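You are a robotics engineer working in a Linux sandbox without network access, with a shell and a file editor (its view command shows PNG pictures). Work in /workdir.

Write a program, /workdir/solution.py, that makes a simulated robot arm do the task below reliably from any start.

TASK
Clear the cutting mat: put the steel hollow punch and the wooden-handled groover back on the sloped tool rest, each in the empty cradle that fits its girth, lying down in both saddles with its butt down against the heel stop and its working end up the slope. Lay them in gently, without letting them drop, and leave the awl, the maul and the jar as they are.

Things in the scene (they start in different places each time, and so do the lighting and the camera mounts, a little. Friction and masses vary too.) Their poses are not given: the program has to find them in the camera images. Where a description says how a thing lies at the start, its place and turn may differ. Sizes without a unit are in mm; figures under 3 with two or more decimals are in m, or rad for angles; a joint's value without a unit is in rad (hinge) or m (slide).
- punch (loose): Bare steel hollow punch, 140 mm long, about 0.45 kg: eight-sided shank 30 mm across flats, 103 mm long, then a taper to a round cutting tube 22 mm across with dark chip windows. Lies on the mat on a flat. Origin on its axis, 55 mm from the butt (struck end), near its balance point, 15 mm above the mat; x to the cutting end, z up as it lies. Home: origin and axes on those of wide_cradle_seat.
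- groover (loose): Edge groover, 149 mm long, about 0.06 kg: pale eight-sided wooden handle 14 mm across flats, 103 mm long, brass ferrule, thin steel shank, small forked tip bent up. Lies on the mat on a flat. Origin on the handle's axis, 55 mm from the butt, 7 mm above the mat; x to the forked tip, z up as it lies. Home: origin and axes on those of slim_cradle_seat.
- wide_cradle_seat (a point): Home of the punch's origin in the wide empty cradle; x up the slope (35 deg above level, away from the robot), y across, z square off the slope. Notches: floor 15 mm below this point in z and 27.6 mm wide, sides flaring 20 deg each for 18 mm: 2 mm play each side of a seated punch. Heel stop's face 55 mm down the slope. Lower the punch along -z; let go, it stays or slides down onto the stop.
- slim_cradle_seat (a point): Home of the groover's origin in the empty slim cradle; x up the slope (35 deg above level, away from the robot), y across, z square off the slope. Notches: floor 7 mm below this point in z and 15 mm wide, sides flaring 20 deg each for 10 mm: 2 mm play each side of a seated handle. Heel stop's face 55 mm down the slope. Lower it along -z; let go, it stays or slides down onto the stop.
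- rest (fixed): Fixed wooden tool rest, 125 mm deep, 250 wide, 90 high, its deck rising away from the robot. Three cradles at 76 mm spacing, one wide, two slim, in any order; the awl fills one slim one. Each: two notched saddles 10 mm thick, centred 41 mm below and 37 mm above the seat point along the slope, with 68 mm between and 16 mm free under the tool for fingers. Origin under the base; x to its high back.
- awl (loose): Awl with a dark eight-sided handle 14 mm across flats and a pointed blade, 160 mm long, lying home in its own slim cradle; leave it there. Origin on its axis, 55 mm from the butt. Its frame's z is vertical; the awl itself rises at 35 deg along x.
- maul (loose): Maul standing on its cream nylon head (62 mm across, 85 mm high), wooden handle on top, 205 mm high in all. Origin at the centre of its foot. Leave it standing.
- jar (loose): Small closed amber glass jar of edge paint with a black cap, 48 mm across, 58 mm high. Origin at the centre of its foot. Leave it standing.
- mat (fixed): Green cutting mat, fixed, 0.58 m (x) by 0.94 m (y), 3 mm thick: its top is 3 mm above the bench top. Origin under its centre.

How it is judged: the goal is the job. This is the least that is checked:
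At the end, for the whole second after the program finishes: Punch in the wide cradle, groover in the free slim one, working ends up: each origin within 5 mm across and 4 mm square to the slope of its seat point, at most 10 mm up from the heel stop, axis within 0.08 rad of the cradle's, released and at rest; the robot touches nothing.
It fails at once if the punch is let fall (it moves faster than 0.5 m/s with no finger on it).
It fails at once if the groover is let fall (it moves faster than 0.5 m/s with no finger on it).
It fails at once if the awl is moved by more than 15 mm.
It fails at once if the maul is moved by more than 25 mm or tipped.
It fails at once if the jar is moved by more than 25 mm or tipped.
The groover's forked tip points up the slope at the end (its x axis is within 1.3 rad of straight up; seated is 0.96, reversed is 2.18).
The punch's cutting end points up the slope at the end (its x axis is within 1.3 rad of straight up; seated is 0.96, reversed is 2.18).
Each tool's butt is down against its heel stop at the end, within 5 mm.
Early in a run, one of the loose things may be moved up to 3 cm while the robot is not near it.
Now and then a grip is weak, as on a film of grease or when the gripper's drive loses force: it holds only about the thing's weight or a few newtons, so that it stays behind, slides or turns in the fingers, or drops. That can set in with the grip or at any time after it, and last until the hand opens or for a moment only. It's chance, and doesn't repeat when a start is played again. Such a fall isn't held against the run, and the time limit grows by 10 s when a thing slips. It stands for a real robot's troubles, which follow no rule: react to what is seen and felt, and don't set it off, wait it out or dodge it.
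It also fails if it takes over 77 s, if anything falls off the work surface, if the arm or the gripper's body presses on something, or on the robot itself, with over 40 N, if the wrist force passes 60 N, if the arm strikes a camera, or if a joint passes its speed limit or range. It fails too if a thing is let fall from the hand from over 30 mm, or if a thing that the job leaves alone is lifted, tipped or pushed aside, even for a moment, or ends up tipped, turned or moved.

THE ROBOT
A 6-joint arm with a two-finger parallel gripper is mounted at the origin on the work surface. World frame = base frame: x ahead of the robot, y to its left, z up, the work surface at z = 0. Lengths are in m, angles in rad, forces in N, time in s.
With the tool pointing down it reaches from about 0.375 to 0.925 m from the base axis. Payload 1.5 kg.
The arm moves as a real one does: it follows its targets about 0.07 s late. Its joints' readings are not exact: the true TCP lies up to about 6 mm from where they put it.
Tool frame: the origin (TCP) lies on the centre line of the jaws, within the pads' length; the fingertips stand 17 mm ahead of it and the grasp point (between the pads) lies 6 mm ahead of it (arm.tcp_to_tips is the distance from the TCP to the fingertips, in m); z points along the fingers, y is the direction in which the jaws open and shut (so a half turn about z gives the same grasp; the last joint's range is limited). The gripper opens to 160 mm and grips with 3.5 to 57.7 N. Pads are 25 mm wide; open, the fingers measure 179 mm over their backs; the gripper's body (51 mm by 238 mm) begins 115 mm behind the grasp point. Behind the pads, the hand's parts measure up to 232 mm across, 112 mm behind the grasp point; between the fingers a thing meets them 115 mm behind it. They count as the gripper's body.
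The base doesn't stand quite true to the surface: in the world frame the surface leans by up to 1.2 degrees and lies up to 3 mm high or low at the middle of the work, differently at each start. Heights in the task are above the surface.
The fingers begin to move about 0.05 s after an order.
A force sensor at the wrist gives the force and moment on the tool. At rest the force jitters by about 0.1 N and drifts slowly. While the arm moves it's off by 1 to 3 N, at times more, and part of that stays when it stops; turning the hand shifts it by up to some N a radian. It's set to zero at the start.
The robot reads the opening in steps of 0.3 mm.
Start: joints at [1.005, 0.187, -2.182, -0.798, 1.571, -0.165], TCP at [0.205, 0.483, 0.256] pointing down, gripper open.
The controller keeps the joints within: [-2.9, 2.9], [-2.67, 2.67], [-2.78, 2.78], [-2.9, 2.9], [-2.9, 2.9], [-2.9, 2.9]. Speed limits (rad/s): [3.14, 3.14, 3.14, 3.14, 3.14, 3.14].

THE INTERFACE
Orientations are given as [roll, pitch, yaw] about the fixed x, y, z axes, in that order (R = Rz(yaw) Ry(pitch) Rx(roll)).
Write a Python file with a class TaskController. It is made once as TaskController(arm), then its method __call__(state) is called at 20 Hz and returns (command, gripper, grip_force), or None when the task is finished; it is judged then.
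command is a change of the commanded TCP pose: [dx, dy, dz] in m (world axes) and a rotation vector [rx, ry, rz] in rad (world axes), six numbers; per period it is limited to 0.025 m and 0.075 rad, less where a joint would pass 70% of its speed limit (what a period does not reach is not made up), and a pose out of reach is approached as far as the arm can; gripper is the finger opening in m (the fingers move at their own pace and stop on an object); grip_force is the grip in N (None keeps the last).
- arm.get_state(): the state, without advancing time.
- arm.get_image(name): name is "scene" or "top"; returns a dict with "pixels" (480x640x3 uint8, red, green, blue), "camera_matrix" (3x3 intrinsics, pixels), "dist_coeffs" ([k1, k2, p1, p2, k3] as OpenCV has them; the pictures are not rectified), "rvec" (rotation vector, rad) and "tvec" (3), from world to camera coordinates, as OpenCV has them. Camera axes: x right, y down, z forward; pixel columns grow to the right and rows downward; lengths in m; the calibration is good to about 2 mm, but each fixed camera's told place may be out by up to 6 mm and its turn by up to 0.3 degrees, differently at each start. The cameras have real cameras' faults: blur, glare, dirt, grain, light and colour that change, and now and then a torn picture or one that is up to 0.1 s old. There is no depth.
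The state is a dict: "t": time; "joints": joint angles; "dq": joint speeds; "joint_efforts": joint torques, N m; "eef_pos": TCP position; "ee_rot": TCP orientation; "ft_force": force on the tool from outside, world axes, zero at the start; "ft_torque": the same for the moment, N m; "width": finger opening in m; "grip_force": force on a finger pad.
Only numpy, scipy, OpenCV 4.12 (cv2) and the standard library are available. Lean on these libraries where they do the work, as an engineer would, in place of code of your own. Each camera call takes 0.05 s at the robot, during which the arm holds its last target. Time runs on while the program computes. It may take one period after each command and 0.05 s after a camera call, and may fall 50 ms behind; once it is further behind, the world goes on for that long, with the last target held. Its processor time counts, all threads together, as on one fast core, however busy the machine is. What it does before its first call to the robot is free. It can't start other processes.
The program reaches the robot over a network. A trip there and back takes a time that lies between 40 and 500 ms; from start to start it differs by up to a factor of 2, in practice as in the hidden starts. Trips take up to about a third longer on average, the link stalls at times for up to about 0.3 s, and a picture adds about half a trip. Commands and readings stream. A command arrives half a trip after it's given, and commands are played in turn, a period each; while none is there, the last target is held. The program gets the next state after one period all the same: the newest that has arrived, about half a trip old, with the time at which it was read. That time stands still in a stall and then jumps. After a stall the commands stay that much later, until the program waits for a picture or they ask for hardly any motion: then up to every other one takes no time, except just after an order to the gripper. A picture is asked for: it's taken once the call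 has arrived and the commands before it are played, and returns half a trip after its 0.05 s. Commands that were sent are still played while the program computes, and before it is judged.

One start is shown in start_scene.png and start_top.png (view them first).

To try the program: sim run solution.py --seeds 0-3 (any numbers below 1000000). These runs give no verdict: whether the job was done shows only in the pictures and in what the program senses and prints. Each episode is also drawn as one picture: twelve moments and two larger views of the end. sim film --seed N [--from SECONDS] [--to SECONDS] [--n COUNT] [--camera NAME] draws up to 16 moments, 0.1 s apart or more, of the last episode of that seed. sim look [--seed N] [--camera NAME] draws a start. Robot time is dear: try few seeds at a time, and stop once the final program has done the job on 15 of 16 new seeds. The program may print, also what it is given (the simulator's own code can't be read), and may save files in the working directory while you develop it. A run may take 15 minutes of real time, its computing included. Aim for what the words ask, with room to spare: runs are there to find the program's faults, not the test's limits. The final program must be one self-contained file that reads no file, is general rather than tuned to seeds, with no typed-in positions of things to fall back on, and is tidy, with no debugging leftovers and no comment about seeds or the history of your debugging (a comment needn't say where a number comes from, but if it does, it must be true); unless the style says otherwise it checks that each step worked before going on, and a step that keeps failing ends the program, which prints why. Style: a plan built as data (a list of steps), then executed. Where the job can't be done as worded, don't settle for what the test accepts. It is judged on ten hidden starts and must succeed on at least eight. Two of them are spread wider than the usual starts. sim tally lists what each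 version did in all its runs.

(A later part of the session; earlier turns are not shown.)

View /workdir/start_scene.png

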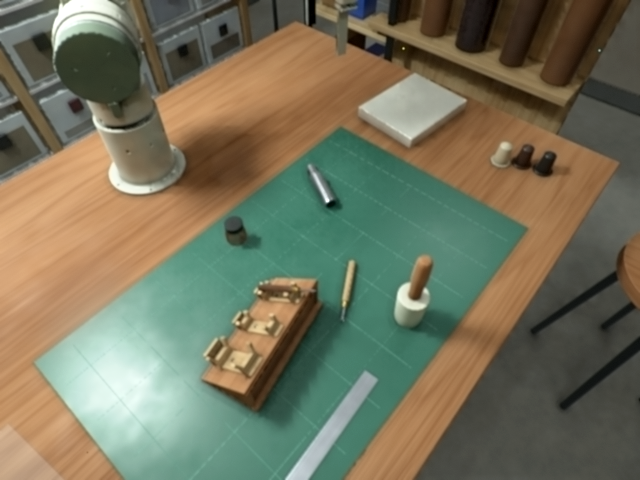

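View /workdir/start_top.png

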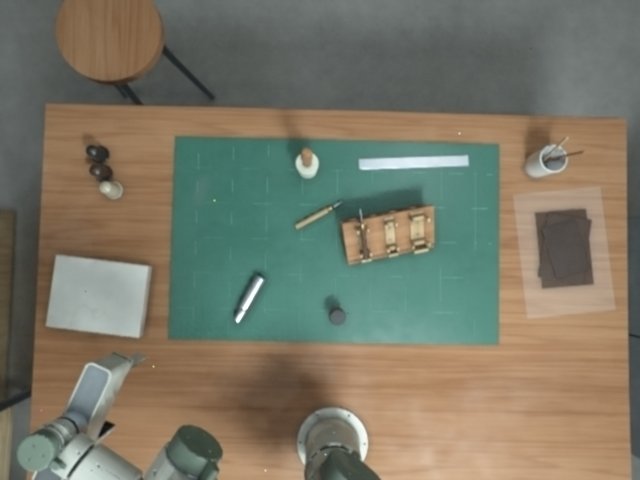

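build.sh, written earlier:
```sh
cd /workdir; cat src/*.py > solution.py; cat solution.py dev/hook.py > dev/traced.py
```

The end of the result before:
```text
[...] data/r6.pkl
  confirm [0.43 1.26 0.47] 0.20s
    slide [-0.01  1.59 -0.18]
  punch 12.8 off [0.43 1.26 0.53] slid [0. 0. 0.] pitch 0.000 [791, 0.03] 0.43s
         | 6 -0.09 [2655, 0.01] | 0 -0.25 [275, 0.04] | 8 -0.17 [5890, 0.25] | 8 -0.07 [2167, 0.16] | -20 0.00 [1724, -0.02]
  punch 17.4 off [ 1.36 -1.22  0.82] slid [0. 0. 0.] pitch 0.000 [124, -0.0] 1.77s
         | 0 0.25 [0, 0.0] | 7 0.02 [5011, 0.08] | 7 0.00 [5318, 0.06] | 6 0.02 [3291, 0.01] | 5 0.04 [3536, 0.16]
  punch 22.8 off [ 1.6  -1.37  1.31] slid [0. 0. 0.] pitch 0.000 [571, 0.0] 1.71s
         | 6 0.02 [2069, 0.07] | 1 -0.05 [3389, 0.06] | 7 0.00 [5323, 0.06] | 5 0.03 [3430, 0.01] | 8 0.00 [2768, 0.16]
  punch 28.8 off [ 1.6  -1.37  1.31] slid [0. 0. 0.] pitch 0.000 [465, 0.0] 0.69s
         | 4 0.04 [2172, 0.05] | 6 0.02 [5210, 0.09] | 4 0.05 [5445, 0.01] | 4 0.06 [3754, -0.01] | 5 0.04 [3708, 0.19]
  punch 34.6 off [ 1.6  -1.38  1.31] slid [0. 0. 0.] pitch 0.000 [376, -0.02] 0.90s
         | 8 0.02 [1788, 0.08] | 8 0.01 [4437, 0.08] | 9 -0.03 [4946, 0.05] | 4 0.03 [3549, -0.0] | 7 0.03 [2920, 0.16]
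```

```bash
cd /workdir && wc -l src/* dev/* ; cat build.sh; cat src/e_cell.py
```

```bash
cd /workdir && cat src/g_task.py; cat dev/hook.py
```

```bash
cd /workdir && cat src/a_geom.py src/b_models.py src/f_plan.py
```

```bash
cd /workdir && cat src/c_vision.py src/d_fit.py; cat dev/lib.py dev/inhand.py
```

```text
    70 src/a_geom.py
   228 src/b_models.py
   104 src/c_vision.py
   169 src/d_fit.py
   306 src/e_cell.py
   172 src/f_plan.py
   422 src/g_task.py
    26 dev/awl.py
    15 dev/blur.py
    15 dev/cap.py
  1516 dev/collect.py
    11 dev/d2.py
    17 dev/diag.py
    25 dev/dirs.py
    49 dev/explore.py
    42 dev/fingerfit.py
     9 dev/hand.py
    48 dev/handfit.py
    49 dev/hook.py
    30 dev/inhand.py
    23 dev/kin.py
    36 dev/lib.py
    15 dev/mkcal.py
     8 dev/p2.py
    22 dev/plantest.py
    24 dev/restfit.py
    18 dev/survey.py
    20 dev/toolfit.py
  1510 dev/traced.py
     7 dev/v.py
  5006 total
cd /workdir; cat src/*.py > solution.py; cat solution.py dev/hook.py > dev/traced.py
# ---------------------------------------------------------------- finding things

def smooth_field(logs, known):
    """A smooth version of a log image that passes over unknown pixels and small things."""
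    small = cv2.resize(logs, None, fx=1 / 3, fy=1 / 3, interpolation=cv2.INTER_AREA)
    weight = cv2.resize(np.float32(known), small.shape[1::-1], interpolation=cv2.INTER_NEAREST)[..., None]

    def spread(weight, sigma, fallback, share):
        return (blur(small * weight, sigma) + share * fallback) / (blur(weight, sigma) + share)

    typical = np.median(small[weight[..., 0] > 0][::10], axis=0)
    filled = weight * small + (1 - weight) * spread(weight, 6, typical, 1e-3)
    median = (cv2.medianBlur(np.uint8(np.clip((filled - typical) * 80 + 128.5, 0, 255)), 15) - np.float32(128)) / 80
    odd = np.abs(small - typical - median).max(axis=2) > 0.14
    weight[cv2.dilate(np.uint8(odd), np.ones((3, 3))) > 0] = 0
    return cv2.resize(spread(weight, 2, median + typical, 0.03), logs.shape[1::-1])


def mask_of(view, clouds, margin=3):
    """The pixels within `margin` of the convex outline of any of the point clouds."""
    mask = np.zeros(view.pixels.shape[:2], np.uint8)
    for cloud in clouds:
        cv2.fillConvexPoly(mask, cv2.convexHull(np.int32(np.round(view.project(cloud)))), 1)
    return cv2.dilate(mask, cv2.getStructuringElement(cv2.MORPH_ELLIPSE, (2 * margin + 1,) * 2)) > 0


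class Look:
    """A picture set against its background, the same view without the loose things.

    `change` runs from 0 to 1 with the picture's difference from the background, and
    `kinds` holds the part of that change which looks like each kind of surface.
    """

    def __init__(self, view, background, mat_colour, unknown):
        self.view, self.background, self.unknown = view, np.maximum(background, 1), unknown
        picture = blur(view.pixels, 0.7) + 10
        ratio = cv2.log(picture / (background + 10))
        weighted = cv2.transform(ratio, (np.eye(3) - 0.28) / 0.3)       # colour counts, shade hardly
        self.change = np.clip(np.sqrt(cv2.transform(weighted * weighted, np.ones((1, 3)))) - 0.1, 0, 1)
        blueness = picture[..., 2] / picture[..., 1] * ((mat_colour[1] + 10) / (mat_colour[2] + 10))
        wood = np.clip((1.03 - blueness) / 0.12, 0, 1)
        pale = np.clip(ratio[..., 1] * 5 + 0.7, 0, 1)
        self.kinds = {"wood": self.change * (0.3 + 0.7 * wood), "steel": self.change * (1 - 0.7 * wood),
                      "pale": self.change * pale, "dark": self.change * (1 - pale)}

    def without(self, clouds, margin=3):
        """The same look with what lies behind the point clouds left out."""
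        other = copy.copy(self)
        other.unknown = self.unknown | mask_of(self.view, clouds, margin)
        return other

    def strips(self):
        """Outlines of whatever is much longer than a tool, such as a rule on the mat."""
        mask = cv2.morphologyEx(np.uint8((self.change > 0.25) & ~self.unknown), cv2.MORPH_OPEN, np.ones((3, 3)))
        scale = self.view.eye[2] / self.view.matrix[0, 0]
        boxes = map(cv2.minAreaRect, cv2.findContours(mask, cv2.RETR_LIST, cv2.CHAIN_APPROX_SIMPLE)[0])
        return [cv2.boxPoints(box) for box in boxes if max(box[1]) * scale > 0.24
                and self.change[int(box[0][1]), int(box[0][0])] > 0.25 and min(box[1]) * scale < 0.07]

    def points(self, plane, size, cell=6 * MM):
        """The changed places on a patch of a plane, in the plane's frame."""
        shape = tuple(int(side / cell) for side in size[::-1])
        grid = self.view.plan_view(self.change * ~self.unknown, plane @ shift(*-np.divide(size, 2)), cell, shape)
        points = np.argwhere(grid > 0.2)[:, ::-1] * cell - np.divide(size, 2)
        return points[::1 + len(points) // 900]

    def score(self, thing, poses):
        """For each pose, how much more has changed inside the thing's outline than around it."""
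        origins, axes = poses[:, :3, 3], poses[:, :3, 0]
        if not thing.tip:
            origins = origins + [0, 0, thing.height]
        across = np.cross(axes, self.view.eye - origins)
        across /= np.linalg.norm(across, axis=1, keepdims=True)
        total = 0
        for sign, points, image in ((1, thing.inside, self.kinds[thing.kind]), (-0.8, thing.outside, self.change)):
            uv = self.view.project(origins[:, None] + points @ np.stack([axes, across], 1))
            values = sample(np.where(self.unknown, np.float32(np.nan), image), uv)
            total = total + sign * np.nansum(values, 1) / (np.isfinite(values).sum(1) * 0.7 + 0.3 * len(points))
        if thing.handle:
            uv = self.view.project(poses[:, None, :3, 3] + np.outer(thing.handle, [0, 0, 1]))
            total += 0.5 * np.nan_to_num(sample(self.kinds["wood"] * ~self.unknown, uv)).mean(1)
        return total


def support(looks, thing, poses):
    return np.mean([look.score(thing, poses) for look in looks], axis=0)


def lying_poses(plane, points, thing):
    """Poses of a thing on a plane: a tool's middle at each point, in every direction."""
    middle = shift(x=-thing.inside[:, 0].mean())
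    turns = np.array([turn(z=a * np.pi / 24) @ middle for a in range(24 if thing.tip else 1)])
    poses = np.tile(turns, (len(points), 1, 1, 1))
    poses[..., :2, 3] += points[:, None]
    return plane @ poses.reshape(-1, 4, 4)


def reversed_tool(thing, pose):
    """The pose in which a tool's body covers the same place, end for end."""
    return pose @ shift(x=2 * thing.inside[:, 0].mean()) @ turn(z=np.pi)


class Workcell:
    """What is known about the bench.  Poses are in the world frame as the cameras see it."""

    FOUND = 0.15                # least score at which a thing counts as seen
    SLIP = 1300                 # lead in misfit at which a slip in the fingers is believed
    SURE = 500                  # lead in misfit at which a tool's direction is settled

    def __init__(self, views):
        self.mat = align_cameras(views, rough_mat(views[0]))
        self.cameras = [view.pose for view in views]
        inner = apply(self.mat, corners((*(0.018 - MAT_SIZE / 2), 0), (*(MAT_SIZE / 2 - 0.018), 0)))
        self.mat_colours, looks = [], []
        for view in views:
            on_mat = mask_of(view, [inner], 0)
            clear = on_mat & (cv2.erode(view.green(), np.ones((7, 7))) > -6)
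            bare = cv2.exp(smooth_field(cv2.log(blur(view.pixels, 0.7) + 10), clear)) - 10
            self.mat_colours.append(np.median(view.pixels[clear][::20], axis=0))
            looks.append(Look(view, bare, self.mat_colours[-1], ~on_mat))
        self.rest, self.order = self.find_rest(looks)
        self.seats = rest_seats(self.rest, self.order)
        fixed = scene_clouds(rest_scene(self.rest, self.order))
        fixed += [self.on_mat_below(views[0], strip) for strip in looks[0].without(fixed).strips()]
        looks, self.poses, self.sureness = [look.without(fixed) for look in looks], {}, {}
        for name in THINGS:
            others = [look.without(self.clouds()) for look in looks]
            pose, score = self.search(name, others, [(self.lying_plane(name), MAT_SIZE)])
            if score < self.FOUND:
                raise StepFailed(f"the {name} is not to be seen on the mat")
            self.refine(name, others, pose)
        self.empty = []
        for look in looks:
            loose = mask_of(look.view, self.clouds(), 12) & ~look.unknown
            share = np.maximum(blur(np.float32(loose), 2), mask_of(look.view, self.clouds()) & loose)[..., None]
            self.empty.append(share * look.background + (1 - share) * look.view.pixels)

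    def on_mat_below(self, view, uv):
        camera = inv(view.pose @ self.mat)
        rays = view.rays(uv) @ camera[:3, :3].T
        return apply(self.mat, camera[:3, 3] - rays * camera[2, 3] / rays[:, 2:])

    def find_rest(self, looks):
        """The rest's pose and the order of its cradles."""
        cell, corner, top = 3 * MM, -MAT_SIZE / 2 + 0.02, looks[0].view
        wood = top.plan_view(top.green(), self.mat @ shift(*corner, 0.05), cell, (300, 180)) < 0
        wood = cv2.morphologyEx(np.uint8(wood), cv2.MORPH_CLOSE, np.ones((3, 3)))
        wood = cv2.morphologyEx(wood, cv2.MORPH_OPEN, cv2.getStructuringElement(cv2.MORPH_ELLIPSE, (25, 25)))
        contours = cv2.findContours(wood, cv2.RETR_EXTERNAL, cv2.CHAIN_APPROX_SIMPLE)[0]
        if not contours:
            raise StepFailed("the tool rest is not to be seen")
        centre, size, angle = cv2.minAreaRect(max(contours, key=cv2.contourArea))
        yaw = np.radians((angle + (90 if size[0] > size[1] else 0) + 90) % 180 - 90)
        rough = self.mat @ planar(*(corner + np.array(centre) * cell), yaw)
        orders, order, x = list(itertools.permutations(CRADLES)), None, np.zeros(4)
        patches = [Patch(look, rest_scene(rough, orders[0])) for look in looks]
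        for _ in range(3):
            best = min(orders, key=lambda o: misfit(patches, rest_scene(rough @ planar(*x), o)))
            if best == order:
                break
            order = best
            x, _ = fit(patches, lambda x: rest_scene(rough @ planar(*x), order),
                       [MM, MM, 0.01, MM], [0.05, 0.05, 0.3, MM], x, rounds=10)
        return rough @ planar(*x), order

    def lying_plane(self, name):
        return self.mat @ shift(z=THINGS[name].radius if name in TOOLS else 0)

    def clouds(self, but=None):
        return [apply(pose, THINGS[name].model.vertices) for name, pose in self.poses.items() if name != but]

    def looks(self, views, hidden):
        """New pictures against the empty bench, brought to their light."""
        looks = []
        for view, empty, colour in zip(views, self.empty, self.mat_colours):
            unknown = mask_of(view, hidden)
            light = smooth_field(cv2.log((view.pixels + 10) / (empty + 10)), ~unknown)
            looks.append(Look(view, (empty + 10) * cv2.exp(light) - 10, colour, unknown))
        return looks

    def search(self, name, looks, planes):
        """The best rough pose of a thing on any of the (plane, size) patches, and its score."""
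        thing, found = THINGS[name], [(None, -1.0)]
        for plane, size in planes:
            points = looks[0].points(plane @ shift(z=0 if thing.tip else thing.height), size)
            if len(points):
                poses = lying_poses(plane, points, thing)
                scores = support(looks, thing, poses)
                found.append((poses[np.argmax(scores)], scores.max()))
        return max(found, key=lambda pair: pair[1])

    def refine(self, name, looks, pose, on_mat=True, sureness=0.0):
        """Fits a thing's model to the pictures from a rough pose, and notes where it is.

        A tool is tried either way round; `sureness` is the evidence already had for the
        way that `pose` points.
        """
        thing = THINGS[name]
        starts = [pose, reversed_tool(thing, pose)] if thing.tip and sureness < self.SURE else [pose]
        patches = [Patch(look, [entry for start in starts for entry in thing_scene(name, start)]) for look in looks]
        free = [0, 1] if not thing.tip else [0, 1, 5] if on_mat else [0, 1, 5, 2, 4]
        basis, steps = np.eye(6)[free], np.array([MM, MM, MM, 0.02, 0.02, 0.02])[free]
        costs, poses = [], []
        for start in starts:
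            def scene_of(x):
                return thing_scene(name, start @ nudge(x @ basis))
            x, cost = fit(patches, scene_of, steps, 25 * steps, rounds=4)
            if thing.tip:
                x, cost = fit(patches, scene_of, steps, 25 * steps, best_along(patches, scene_of, x, 0))
            costs.append(cost)
            poses.append(start @ nudge(x @ basis))
        self.poses[name] = poses[self.decide_direction(name, costs, sureness)]

    def decide_direction(self, name, costs, sureness):
        """0 for the way a tool was thought to point, 1 for the other way round."""
        lead = sureness + costs[-1] - costs[0]
        self.sureness[name] = abs(lead)
        return int(lead < 0)

    def on_mat(self, name):
        local = inv(self.lying_plane(name)) @ self.poses[name]
        return abs(local[2, 3]) < 6 * MM and abs(local[2, 0]) < 0.1

    def follow(self, name, looks, reach=0.05):
        """Finds a thing again on the mat near where it was; False if it isn't there."""
        thing, old = THINGS[name], self.poses[name]
        looks = [look.without(self.clouds(but=name)) for look in looks]
        steps = np.arange(-reach, reach + MM, 5 * MM)
        poses = np.tile([turn(z=a) for a in (np.arange(-8, 9) * 0.08 if thing.tip else [0])], (len(steps) ** 2, 1, 1, 1))
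        poses[..., :2, 3] = np.array(list(itertools.product(steps, steps)))[:, None]
        poses = poses.reshape(-1, 4, 4)
        scores = support(looks, thing, old @ poses)
        best, stay = np.argmax(scores), support(looks, thing, old[None])[0]
        if scores[best] > max(stay + 0.08, self.FOUND):
            self.refine(name, looks, old @ poses[best], sureness=self.sureness[name])
        elif thing.tip and stay > self.FOUND / 2:
            self.refine(name, looks, old, sureness=self.sureness[name])
        return scores[best] > self.FOUND / 2

    def locate(self, name, looks):
        """Finds a tool wherever it lies: in its cradle, on the rest, the mat or the bench."""
        thing, seat = THINGS[name], self.seats[name]
        looks = [look.without(self.clouds(but=name)) for look in looks]
        deck = self.rest @ WIDE_SEAT @ shift(z=thing.radius)
        planes = [(self.lying_plane(name), MAT_SIZE + 0.2)]
        planes += [(deck @ shift(z=z * MM), (0.2, 0.3)) for z in (-34, -16, 2)]
        pose, score = self.search(name, looks, planes)
        cradled = seat @ np.array([shift(x=x * MM) for x in range(0, 30, 5)])
        scores = support(looks, thing, cradled)
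        if scores.max() > score - 0.08 and (scores.max() > self.FOUND or score < self.FOUND):
            self.refine(name, looks, cradled[np.argmax(scores)], on_mat=False, sureness=self.sureness[name])
        elif score > self.FOUND:
            self.refine(name, looks, pose, on_mat=rest_gap(self.rest, pose[:3, 3]) > 0.08)
        return max(score, scores.max()) > self.FOUND / 2

    def find_hand(self, looks, hand, width, load=None):
        """The shift from a hand's expected pose to where it is seen.

        The gripper's body gives the place; with a `load` (name, pose in the hand), the
        fingers and the tool then give the last word on the jaws' centre line.
        """
        def jaws(pose):
            return finger_scene(pose, width) + (load_scene(load[0], pose, load[1]) if load else [])

        def whole(x):
            return jaws(shift(*x) @ hand) + body_scene(shift(*x) @ hand)

        patches = [Patch(look, whole(np.zeros(3)), 8, relief=0.3) for look in looks]
        x, _ = fit(patches, whole, np.full(3, MM), np.array([2 * MM, 2 * MM, MM]), rounds=7)
        if load:
            seen = shift(*x) @ hand
            body = scene_clouds(body_scene(seen))
            patches = [Patch(look.without(body), jaws(seen), 6, relief=0.3) for look in looks]
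            x += hand[:3, 1] * fit(patches, lambda y: jaws(seen @ shift(y=y[0])), [MM], MM, rounds=4)[0]
        return x

    def find_slip(self, name, looks, hand, width, held):
        """The tool's pose in the hand: `held`, unless it is clearly seen to lie otherwise.

        Between the pads a tool can only have slid and turned about the jaws' axis.
        """
        thing, fingers = THINGS[name], finger_scene(hand, width)
        looks = [look.without(scene_clouds(body_scene(hand))) for look in looks]
        beside = [look.without(scene_clouds(fingers), 1) for look in looks]
        turns = np.array([turn(y=a) for a in np.arange(-20, 21) * 0.08])
        slides = np.array([shift(x=d * MM) for d in range(-45, 46, 5)])
        slips = held @ (turns[:, None] @ slides).reshape(-1, 4, 4)
        starts = [held, slips[np.argmax(support(beside, thing, hand @ slips))]]
        if self.sureness[name] < self.SURE:
            starts.append(reversed_tool(thing, held))
        around = [entry for start in starts for entry in load_scene(name, hand, start)]
        patches = [Patch(look, around, relief=0.5) for look in looks]

        def fitted(start, spread):
            def pose_of(x):
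                return start @ turn(y=x[2]) @ shift(x=x[0], z=x[1])
            x, cost = fit(patches, lambda x: fingers + load_scene(name, hand, pose_of(x)), [MM, MM, 0.02], spread)
            return cost, pose_of(x)

        to_beat = fitted(held, np.array([0.7 * MM, 0.5 * MM, 0.01]))[0] - self.SLIP
        cost, pose = min((fitted(start, np.array([0.02, 2 * MM, 0.3])) for start in starts), key=lambda f: f[0])
        before, after = support(beside, thing, hand @ np.array([held, pose]))
        self.dbg=[int(to_beat+self.SLIP-cost),round(float(after-before),2)]
        return pose if cost < to_beat and after > before - 0.02 else held
```

```text
# ---------------------------------------------------------------- moving and feeling
#
# Whatever takes robot time is a generator that yields one command per period.

class ToolLost(StepFailed):
    """The tool is no longer between the fingers."""


class Robot:
    """Motion, touch and gripper, in poses as the joints' readings give them."""

    def __init__(self, arm):
        self.arm = arm
        self.target = arm_frames(START_JOINTS)[4]
        self.states = deque([arm.get_state()], maxlen=12)
        self.opening, self.grip_force = 0.06, 20.0
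        self.girth = None           # of what is being held
        self.moved = True

    def update(self, state):
        if state["t"] > self.states[-1]["t"]:
            self.states.append(state)

    @property
    def state(self):
        return self.states[-1]

    @property
    def hand(self):
        return arm_frames(self.state["joints"])[4]

    def force_jump(self):
        """The force less its recent level, which leaves the sensor's drift out."""
        forces = [state["ft_force"] for state in self.states]
        return forces[-1] - np.median(forces[:8], axis=0)

    def go(self, target):
        if self.girth and self.state["width"] < self.girth - 4 * MM:
            self.girth = None
            raise ToolLost("it slipped out of the fingers")
        command = np.r_[target[:3, 3] - self.target[:3, 3], rotvec(target @ inv(self.target))]
        self.moved |= bool(np.abs(command).max() > 1e-6)
        self.target = target
        yield command, self.opening, self.grip_force

    def wait(self, periods, until=lambda: False):
        for _ in range(periods):
            yield from self.go(self.target)
            if until():
                return True
        return False

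    def settle(self):
        """Waits for the arm to stand at its target; adopts its pose if it stops elsewhere."""
        def still():
            return np.ptp([state["eef_pos"] for state in list(self.states)[-4:]], axis=0).max() < 0.5 * MM

        def there():
            error = inv(self.target) @ self.hand
            return still() and np.linalg.norm(error[:3, 3]) < 2 * MM and np.linalg.norm(rotvec(error)) < 0.01

        yield from self.wait(3)
        if not (yield from self.wait(36, there)) and still():
            self.target = self.hand

    def follow(self, joints):
        """Plays a timed joint path; backs off and fails if the hand runs into something."""
        for q in joints:
            yield from self.go(arm_frames(q)[4])
            if np.linalg.norm(self.force_jump()) > 15:
                yield from self.jump(arm_frames(self.states[-4]["joints"])[4])
                raise StepFailed("the hand ran into something")

    def jump(self, goal):
        """Takes the target back to a pose nearby as fast as the controller allows."""
        start = self.target
        move, swing = goal[:3, 3] - start[:3, 3], rotvec(inv(start) @ goal)
        count = 1 + int(max(np.linalg.norm(move) / 0.02, np.linalg.norm(swing) / 0.06))
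        for u in np.arange(1, count + 1) / count:
            yield from self.go(shift(*u * move) @ start @ turn(*u * swing))

    def glide(self, goals, speed):
        """Moves in straight lines through the given poses."""
        legs = [straight(a, b) for a, b in zip([self.target, *goals], goals)]
        if any(leg is None for leg in legs):
            raise StepFailed("the way is out of the arm's reach")
        yield from self.follow(timed(np.vstack(legs), speed))

    def feel(self, direction, distance, brisk=0.0, threshold=1.6, creep=0.0045):
        """Creeps along a direction until something is touched, and rests just at the touch.

        The first `brisk` of the distance is taken faster.  The target never runs far ahead
        of the arm, which bounds the force when the link stalls.  Returns the force of the
        touch, or None if the whole distance was free.
        """
        start, origin = self.target, self.state["eef_pos"]
        level = np.median([state["ft_force"] for state in list(self.states)[-4:]], axis=0)
        sent, spare = 0.0, 8
        for _ in range(int(distance / (0.1 * MM)) + 40):
            speed = 0.018 if sent < brisk else creep
            done = (self.state["eef_pos"] - origin) @ direction
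            sent = max(sent, min(sent + speed * PERIOD, distance, done + 0.3 * speed + MM))
            yield from self.go(shift(*sent * direction) @ start)
            force, total = self.force_jump(), self.state["ft_force"] - level
            if np.linalg.norm(total) > threshold + 2.5:
                force = total
            if np.linalg.norm(force) > threshold and force @ direction < -0.3 * threshold:
                touch = shift(*(self.state["eef_pos"] - start[:3, 3]) @ direction * direction) @ start
                yield from self.jump(shift(*-0.4 * MM * direction) @ touch)
                yield from self.wait(9)
                return force
            spare -= sent >= distance
            if spare < 0:
                break
        return None

    def open(self, width):
        self.opening, self.girth = width, None
        if not (yield from self.wait(40, lambda: abs(self.state["width"] - width) < 4 * MM)):
            raise StepFailed("the fingers did not open")

    def close(self, girth, force):
        def stopped():
            widths = [state["width"] for state in list(self.states)[-3:]]
            return np.ptp(widths) < 0.5 * MM and widths[-1] < girth + 12 * MM

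        self.opening, self.grip_force = 0.0, force
        yield from self.wait(40, stopped)
        if abs(self.state["width"] - girth) > 3 * MM:
            raise StepFailed(f"the fingers closed to {self.state['width'] / MM:.0f} mm, not on its flats")
        self.girth = girth


# ---------------------------------------------------------------- the job

@dataclass(frozen=True)
class Step:
    """An action on a tool.  If it fails, the `remedy` actions run and the plan goes on at `resume`."""
    action: str
    tool: str = None
    remedy: tuple = ("lay_down", "park")
    resume: str = "locate"


def build_plan():
    plan = [Step("survey", remedy=(), resume="survey")]
    for name in TOOLS:
        plan += [Step("locate", name),
                 Step("approach", name),
                 Step("confirm", name),
                 Step("grip", name),
                 Step("lift", name),
                 Step("inspect", name),
                 Step("regrip", name),
                 Step("carry", name),
                 Step("align", name),
                 Step("seat", name, remedy=(), resume="align"),
                 Step("release", name),
                 Step("park", name, remedy=(), resume="park"),
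                 Step("check", name)]
    return plan + [Step("check", name) for name in TOOLS[:-1]]


class Job:
    """The plan's actions.  Each checks its own result, and may name the step to go on with."""

    CAMERAS = ("top", "scene")

    def __init__(self, robot):
        self.robot = robot
        self.cell = self.views = None
        self.held = None            # the tool's pose in the hand, planned or seen
        self.offset = np.zeros(3)   # from the hand as its joints read to the hand as seen
        self.height_felt = False

    def aim(self, hand):
        """The pose to command for the hand to be seen at `hand`."""
        return shift(*-self.offset) @ hand

    def looks(self):
        """Both cameras' pictures, taken anew if the arm has moved since the last."""
        robot = self.robot
        if robot.moved:
            yield from robot.settle()
            self.views = [View(robot.arm.get_image(name), pose) for name, pose in zip(self.CAMERAS, self.cell.cameras)]
            robot.update(robot.arm.get_state())
            robot.moved = False
        hidden = [cloud + self.offset for cloud in arm_clouds(robot.state["joints"])]
        if robot.girth is None:
            hidden += scene_clouds(finger_scene(shift(*self.offset) @ robot.hand, robot.state["width"]))
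        return self.cell.looks(self.views, hidden)

    def travel(self, name, goal):
        robot = self.robot
        load = self.held if robot.girth else None
        yield from robot.follow(Planner(self.cell, name).route(robot.target, goal, robot.girth or robot.opening, load))

    def choose_grasp(self, name):
        self.held = Planner(self.cell, name).best_grasp(self.cell.poses[name], not self.cell.on_mat(name))
        if self.held is None:
            raise StepFailed("there is no room to take hold of it")
        return [self.aim(hand) for hand in Planner.way_in(self.cell.poses[name], self.held)]

    def seat_error(self, name):
        """What is wrong with how the tool was last seen to lie in its cradle, if anything."""
        local = inv(self.cell.seats[name]) @ self.cell.poses[name]
        if np.any(np.abs(local[:3, 3]) > [6 * MM, 5 * MM, 6.5 * MM]) or local[0, 0] < np.cos(0.13):
            return "it lies %.0f, %.0f, %.0f mm and %.2f rad off its seat" % (
                *local[:3, 3] / MM, np.arccos(np.clip(local[0, 0], -1, 1)))
        return None

    def survey(self, _):
        yield from self.robot.wait(1)
        shots = [[self.robot.arm.get_image(name) for name in self.CAMERAS] for _ in range(3)]
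        self.views = [View(dict(a, pixels=np.maximum(np.minimum(a["pixels"], b["pixels"]), np.minimum(
            np.maximum(a["pixels"], b["pixels"]), c["pixels"])))) for a, b, c in zip(*shots)]
        self.cell = Workcell(self.views)
        self.robot.moved = False
        yield from self.robot.wait(1)

    def locate(self, name):
        looks = yield from self.looks()
        if not self.cell.locate(name, looks):
            raise StepFailed("it is not to be seen")
        return None if self.seat_error(name) else "check"

    def approach(self, name):
        self.robot.opening = 2 * THINGS[name].radius + JAW_PLAY
        yield from self.travel(name, self.choose_grasp(name)[0])

    def confirm(self, name):
        """Looks again from close by, since things may have been moved in the meantime."""
        looks = yield from self.looks()
        for other in THINGS:
            if other not in TOOLS:
                self.cell.follow(other, looks)
        if self.cell.on_mat(name) and not self.cell.follow(name, looks):
            raise StepFailed("it is no longer where it was")
        over = self.choose_grasp(name)[0]
        error = inv(self.robot.target) @ over
        if np.linalg.norm(error[:3, 3]) > 0.01 or np.linalg.norm(rotvec(error)) > 0.1:
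            yield from self.travel(name, over)

    def grip(self, name):
        robot, thing, pose = self.robot, THINGS[name], self.cell.poses[name]
        way, up = [self.aim(hand) for hand in Planner.way_in(pose, self.held)], pose[:3, 2]
        on_mat, doubt = self.cell.on_mat(name), 5 * MM if self.height_felt else 10 * MM
        if on_mat:
            yield from robot.glide([*way[1:-1], shift(*doubt * up) @ way[-1]], 0.15)
            yield from robot.settle()
            if (yield from robot.feel(-up, 2 * doubt + 3 * MM, creep=0.007)) is None:
                raise StepFailed("the fingertips did not find the mat")
            yield from robot.jump(shift(*(TIP_CLEARANCE - 0.3 * MM) * up) @ robot.target)
            self.offset += (way[-1] - robot.target)[:3, 3] @ up * up
            self.height_felt = True
        else:
            yield from robot.glide(way[1:-1], 0.15)
            yield from robot.settle()
            if (yield from robot.feel(-up, 0.04, brisk=0.035, threshold=2.5)) is not None:
                if (robot.target - way[-1])[:3, 3] @ up > thing.radius:
                    raise StepFailed("the fingers could not get round it")
        yield from robot.close(2 * thing.radius, thing.grip_force)

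    def lift(self, name):
        way = Planner.way_in(self.cell.poses[name], self.held)
        yield from self.robot.glide([self.aim(hand) for hand in way[-2::-1]], 0.2)

    def inspect(self, name):
        """Sees how the tool lies in the fingers, and where the fingers really are."""
        looks = yield from self.looks()
        yield from self.robot.wait(1)
        seen = shift(*self.offset) @ self.robot.hand
        error, self.held = self.cell.find_in_hand(name, looks, seen, self.robot.state["width"], self.held)
        self.offset += error

    def regrip(self, name):
        """Lays the tool down for another grasp if it can't go into its cradle as it is held."""
        if Planner(self.cell, name).room_to_seat(self.held) >= 0:
            return None
        yield from self.lay_down(name)
        return "approach"

    def carry(self, name):
        yield from self.travel(name, self.aim(self.cell.seats[name] @ OVER_SEAT @ inv(self.held)))

    def align(self, name):
        """Lines the tool up over its cradle by sight, which cancels the cameras' and the arm's errors."""
        for _ in range(3):
            over = self.aim(self.cell.seats[name] @ OVER_SEAT @ inv(self.held))
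            if not np.allclose(over, self.robot.target, atol=MM):
                yield from self.robot.glide([over], 0.1)
            before = self.held
            yield from self.inspect(name)
            if Planner(self.cell, name).room_to_seat(self.held) < 0:
                raise StepFailed("it has slipped too far in the fingers")
            if np.linalg.norm(rotvec(inv(before) @ self.held)) < 0.08:
                return
        raise StepFailed("it keeps turning in the fingers")

    def seat(self, name):
        """Feels the tool down into both saddles, then down the slope to the heel stop."""
        robot, seat = self.robot, self.cell.seats[name]
        uphill, across, up = seat[:3, :3].T
        home = self.aim(seat @ inv(self.held))
        mouth = THINGS[name].radius + 8 * MM

        def place():
            return (robot.target - home)[:3, 3] @ seat[:3, :3]

        yield from robot.glide([shift(*ABOVE_STOP * uphill + z * up) @ home for z in (mouth + 0.015, mouth)], 0.08)
        yield from robot.settle()
        for _ in range(7):
            floor = yield from robot.feel(-up, place()[2] + 6 * MM, brisk=place()[2] - 9 * MM)
            if floor is None or abs(floor @ across) < 0.5 * floor @ up:
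                break
            yield from robot.jump(shift(*np.sign(floor @ across) * 1.3 * MM * across) @ robot.target)
            yield from robot.wait(8)
        if place()[2] > 9 * MM:
            raise StepFailed(f"it was stopped {place()[2] / MM:.0f} mm above its seat")
        for _ in range(3):
            yield from robot.jump(shift(*0.3 * MM * up) @ robot.target)
            stop = yield from robot.feel(-uphill, place()[0] + 7 * MM, threshold=2.2)
            if stop is None or (place()[0] < 6 * MM and stop @ uphill > 0.7 * np.linalg.norm(stop)):
                break
        else:
            raise StepFailed("it sticks before the heel stop")
        if stop is None and floor is not None:
            raise StepFailed("the heel stop was not felt")

    def release(self, name):
        robot = self.robot
        self.cell.poses[name] = self.cell.seats[name]
        yield from robot.open(2 * THINGS[name].radius + 0.018)
        yield from robot.glide([shift(*0.045 * self.cell.seats[name][:3, 2]) @ robot.target], 0.15)

    def lay_down(self, name):
        """Puts a tool that is still in the hand on a free part of the mat."""
        robot, thing = self.robot, THINGS[name]
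        if robot.girth is None:
            return
        if rest_gap(self.cell.rest, robot.target[:3, 3]) < 0.02:
            yield from robot.glide([shift(*0.04 * self.cell.seats[name][:3, 2]) @ robot.target], 0.1)
        pose, hand = Planner(self.cell, name).resting_place(robot.target, self.held)
        cloud = np.vstack(scene_clouds(thing_scene(name, hand @ self.held) + finger_scene(hand, robot.girth)))
        sunk = -apply(inv(self.cell.mat), cloud)[:, 2].min()
        yield from self.travel(name, self.aim(shift(z=sunk + 0.07) @ hand))
        yield from robot.glide([self.aim(shift(z=sunk + 7 * MM) @ hand)], 0.12)
        yield from robot.settle()
        down = -self.cell.mat[:3, 2]
        if sunk > 0.012:            # it hangs low: let it swing level in a light grip
            robot.grip_force = thing.grip_force / 3
            yield from robot.feel(down, sunk + 7 * MM, brisk=sunk, threshold=8)
        else:
            yield from robot.feel(down, sunk + 0.014)
        self.cell.poses[name] = pose
        yield from robot.open(2 * thing.radius + JAW_PLAY)
        yield from robot.glide([shift(z=0.06) @ robot.target], 0.2)

    def park(self, name):
        """Takes the empty hand out of both cameras' way."""
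        robot = self.robot
        if robot.opening == 0:
            yield from robot.open(2 * THINGS[name].radius + 0.018)
        height = apply(inv(self.cell.mat), robot.target[:3, 3])[2]
        if height < 0.07 or rest_gap(self.cell.rest, robot.target[:3, 3]) < 0.02:
            yield from robot.glide([robot.target @ shift(z=-0.05)], 0.15)
        yield from self.travel(name, arm_frames(START_JOINTS)[4])
        robot.moved = True

    def check(self, name):
        looks = yield from self.looks()
        if not self.cell.locate(name, looks):
            raise StepFailed("it is not to be seen in its cradle")
        if self.seat_error(name):
            raise StepFailed(self.seat_error(name))


class TaskController:
    """Runs the plan, with remedies for steps that fail."""

    TRIES = 4

    def __init__(self, arm):
        self.robot = Robot(arm)
        self.job = Job(self.robot)
        self.commands = self.execute(build_plan())

    def __call__(self, state):
        self.robot.update(state)
        return next(self.commands, None)

    def execute(self, plan):
        index, returns = 0, Counter()
        while index < len(plan):
            step = plan[index]
            try:
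                resume = yield from getattr(self.job, step.action)(step.tool)
                trouble = f"'{step.action}' keeps leading back to '{resume}'"
            except StepFailed as failure:
                trouble = f"'{step.action}' failed: {failure}"
                print(f"{self.robot.state['t']:.1f} s, {step.tool or 'bench'}: {trouble}")
                remedy = Step(step.action) if isinstance(failure, ToolLost) else step
                resume = remedy.resume
                yield from self.apply_remedy(remedy.remedy, step.tool)
            if resume is None:
                index += 1
                continue
            returns[step] += 1
            if returns[step] >= self.TRIES:
                print(f"Giving up on the {step.tool or 'job'}: {trouble}")
                if step.tool:
                    yield from self.apply_remedy(Step(step.action).remedy, step.tool)
                return
            index = [(other.action, other.tool) for other in plan].index((resume, step.tool))
        print(f"{self.robot.state['t']:.1f} s: both tools are seen in their cradles")

    def apply_remedy(self, actions, tool):
        for action in actions:
            try:
                yield from getattr(self.job, action)(tool)
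            except StepFailed as failure:
                print(f"{self.robot.state['t']:.1f} s, {tool}: '{action}' failed: {failure}")


# ---- development instrumentation
import pickle as _pk, time as _tm, os as _os
_L=dict(states=[],shots=[],events=[])
class _Arm:
    def __init__(s,a): s.a=a
    def get_state(s): return s.a.get_state()
    def get_image(s,n):
        r=s.a.get_image(n);_L['shots'].append((n,r,s.a.get_state()));return r
def _p(*a):
    print(*a);_L['events'].append(' '.join(map(str,a)))
np.set_printoptions(precision=1,suppress=True,linewidth=200)
def _wrap(n):
    f=getattr(Job,n)
    def g(s,t):
        t0=s.robot.state['t'];c0=_tm.process_time();_L['tag']=n;h0=s.held
        _L.setdefault('calls',[]).append((n,t,len(_L['shots']),None if s.cell is None else {k:copy.deepcopy(v) for k,v in s.cell.__dict__.items() if k!='empty'},s.held,s.offset.copy()))
        r=yield from f(s,t)
        x=''
        if n=='survey': x=(s.cell.order,s.cell.rest[:2,3]*1e3,{k:int(v) for k,v in s.cell.sureness.items()})
        if n in('locate','confirm'): x=(s.cell.poses[t][:3,3]*1e3,round(float(heading(s.cell.poses[t])),2))
        if n=='confirm': x=(*x,'lean %.2f flip %d'%(np.arctan2(-s.held[2,0],-s.held[2,2]),s.held[0,0]<0))
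        if n=='grip': x=(s.offset*1e3,round(s.robot.state['width']*1e3,1))
        if n=='inspect': d=inv(h0)@s.held;x=('off',s.offset*1e3,'slid',d[:3,3]*1e3,'pitch %.3f'%rotvec(d)[1],'grip %.0f'%s.robot.state['grip_force'])
        if n=='seat': x=((s.robot.hand-s.aim(s.cell.seats[t]@inv(s.held)))[:3,3]@s.cell.seats[t][:3,:3]*1e3,_F[:])
        if n=='check': d=inv(s.cell.seats[t])@s.cell.poses[t];x=(d[:3,3]*1e3,rotvec(d)*1e3)
        if n=='seat': _L.setdefault('seated',[]).append((t,len(_L['shots']),s.robot.hand,_F[:]))
        _F.clear()
        if n not in('lift','release','align','approach','carry','park','regrip'): _p('%.1f-%.1f %s %s'%(t0,s.robot.state['t'],n,t),str(x).replace('array',''))
        return r
    setattr(Job,n,g)
for _n in 'survey locate approach confirm grip lift inspect regrip carry align seat release lay_down park check'.split(): _wrap(_n)
_F=[];_feel=Robot.feel
def _f(s,*a,**k):
    r=yield from _feel(s,*a,**k);_F.append(r);return r
Robot.feel=_f
_TC=TaskController
class TaskController(_TC):
    def __init__(s,arm): super().__init__(_Arm(arm))
    def __call__(s,st):
        try: r=super().__call__(st)
        except Exception:
            import traceback;print(traceback.format_exc());r=None
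        _L['states'].append(dict(st,tag=_L.get('tag'),target=s.robot.target))
        if r is None or (st['t']>75.5 and not _L.get('saved')):
            _L['saved']=1
            fn='/workdir/data/run_%d.pkl'%(_tm.time_ns()//10**6%10**9);_pk.dump(_L,open(fn,'wb'));print(fn)
        return r
```

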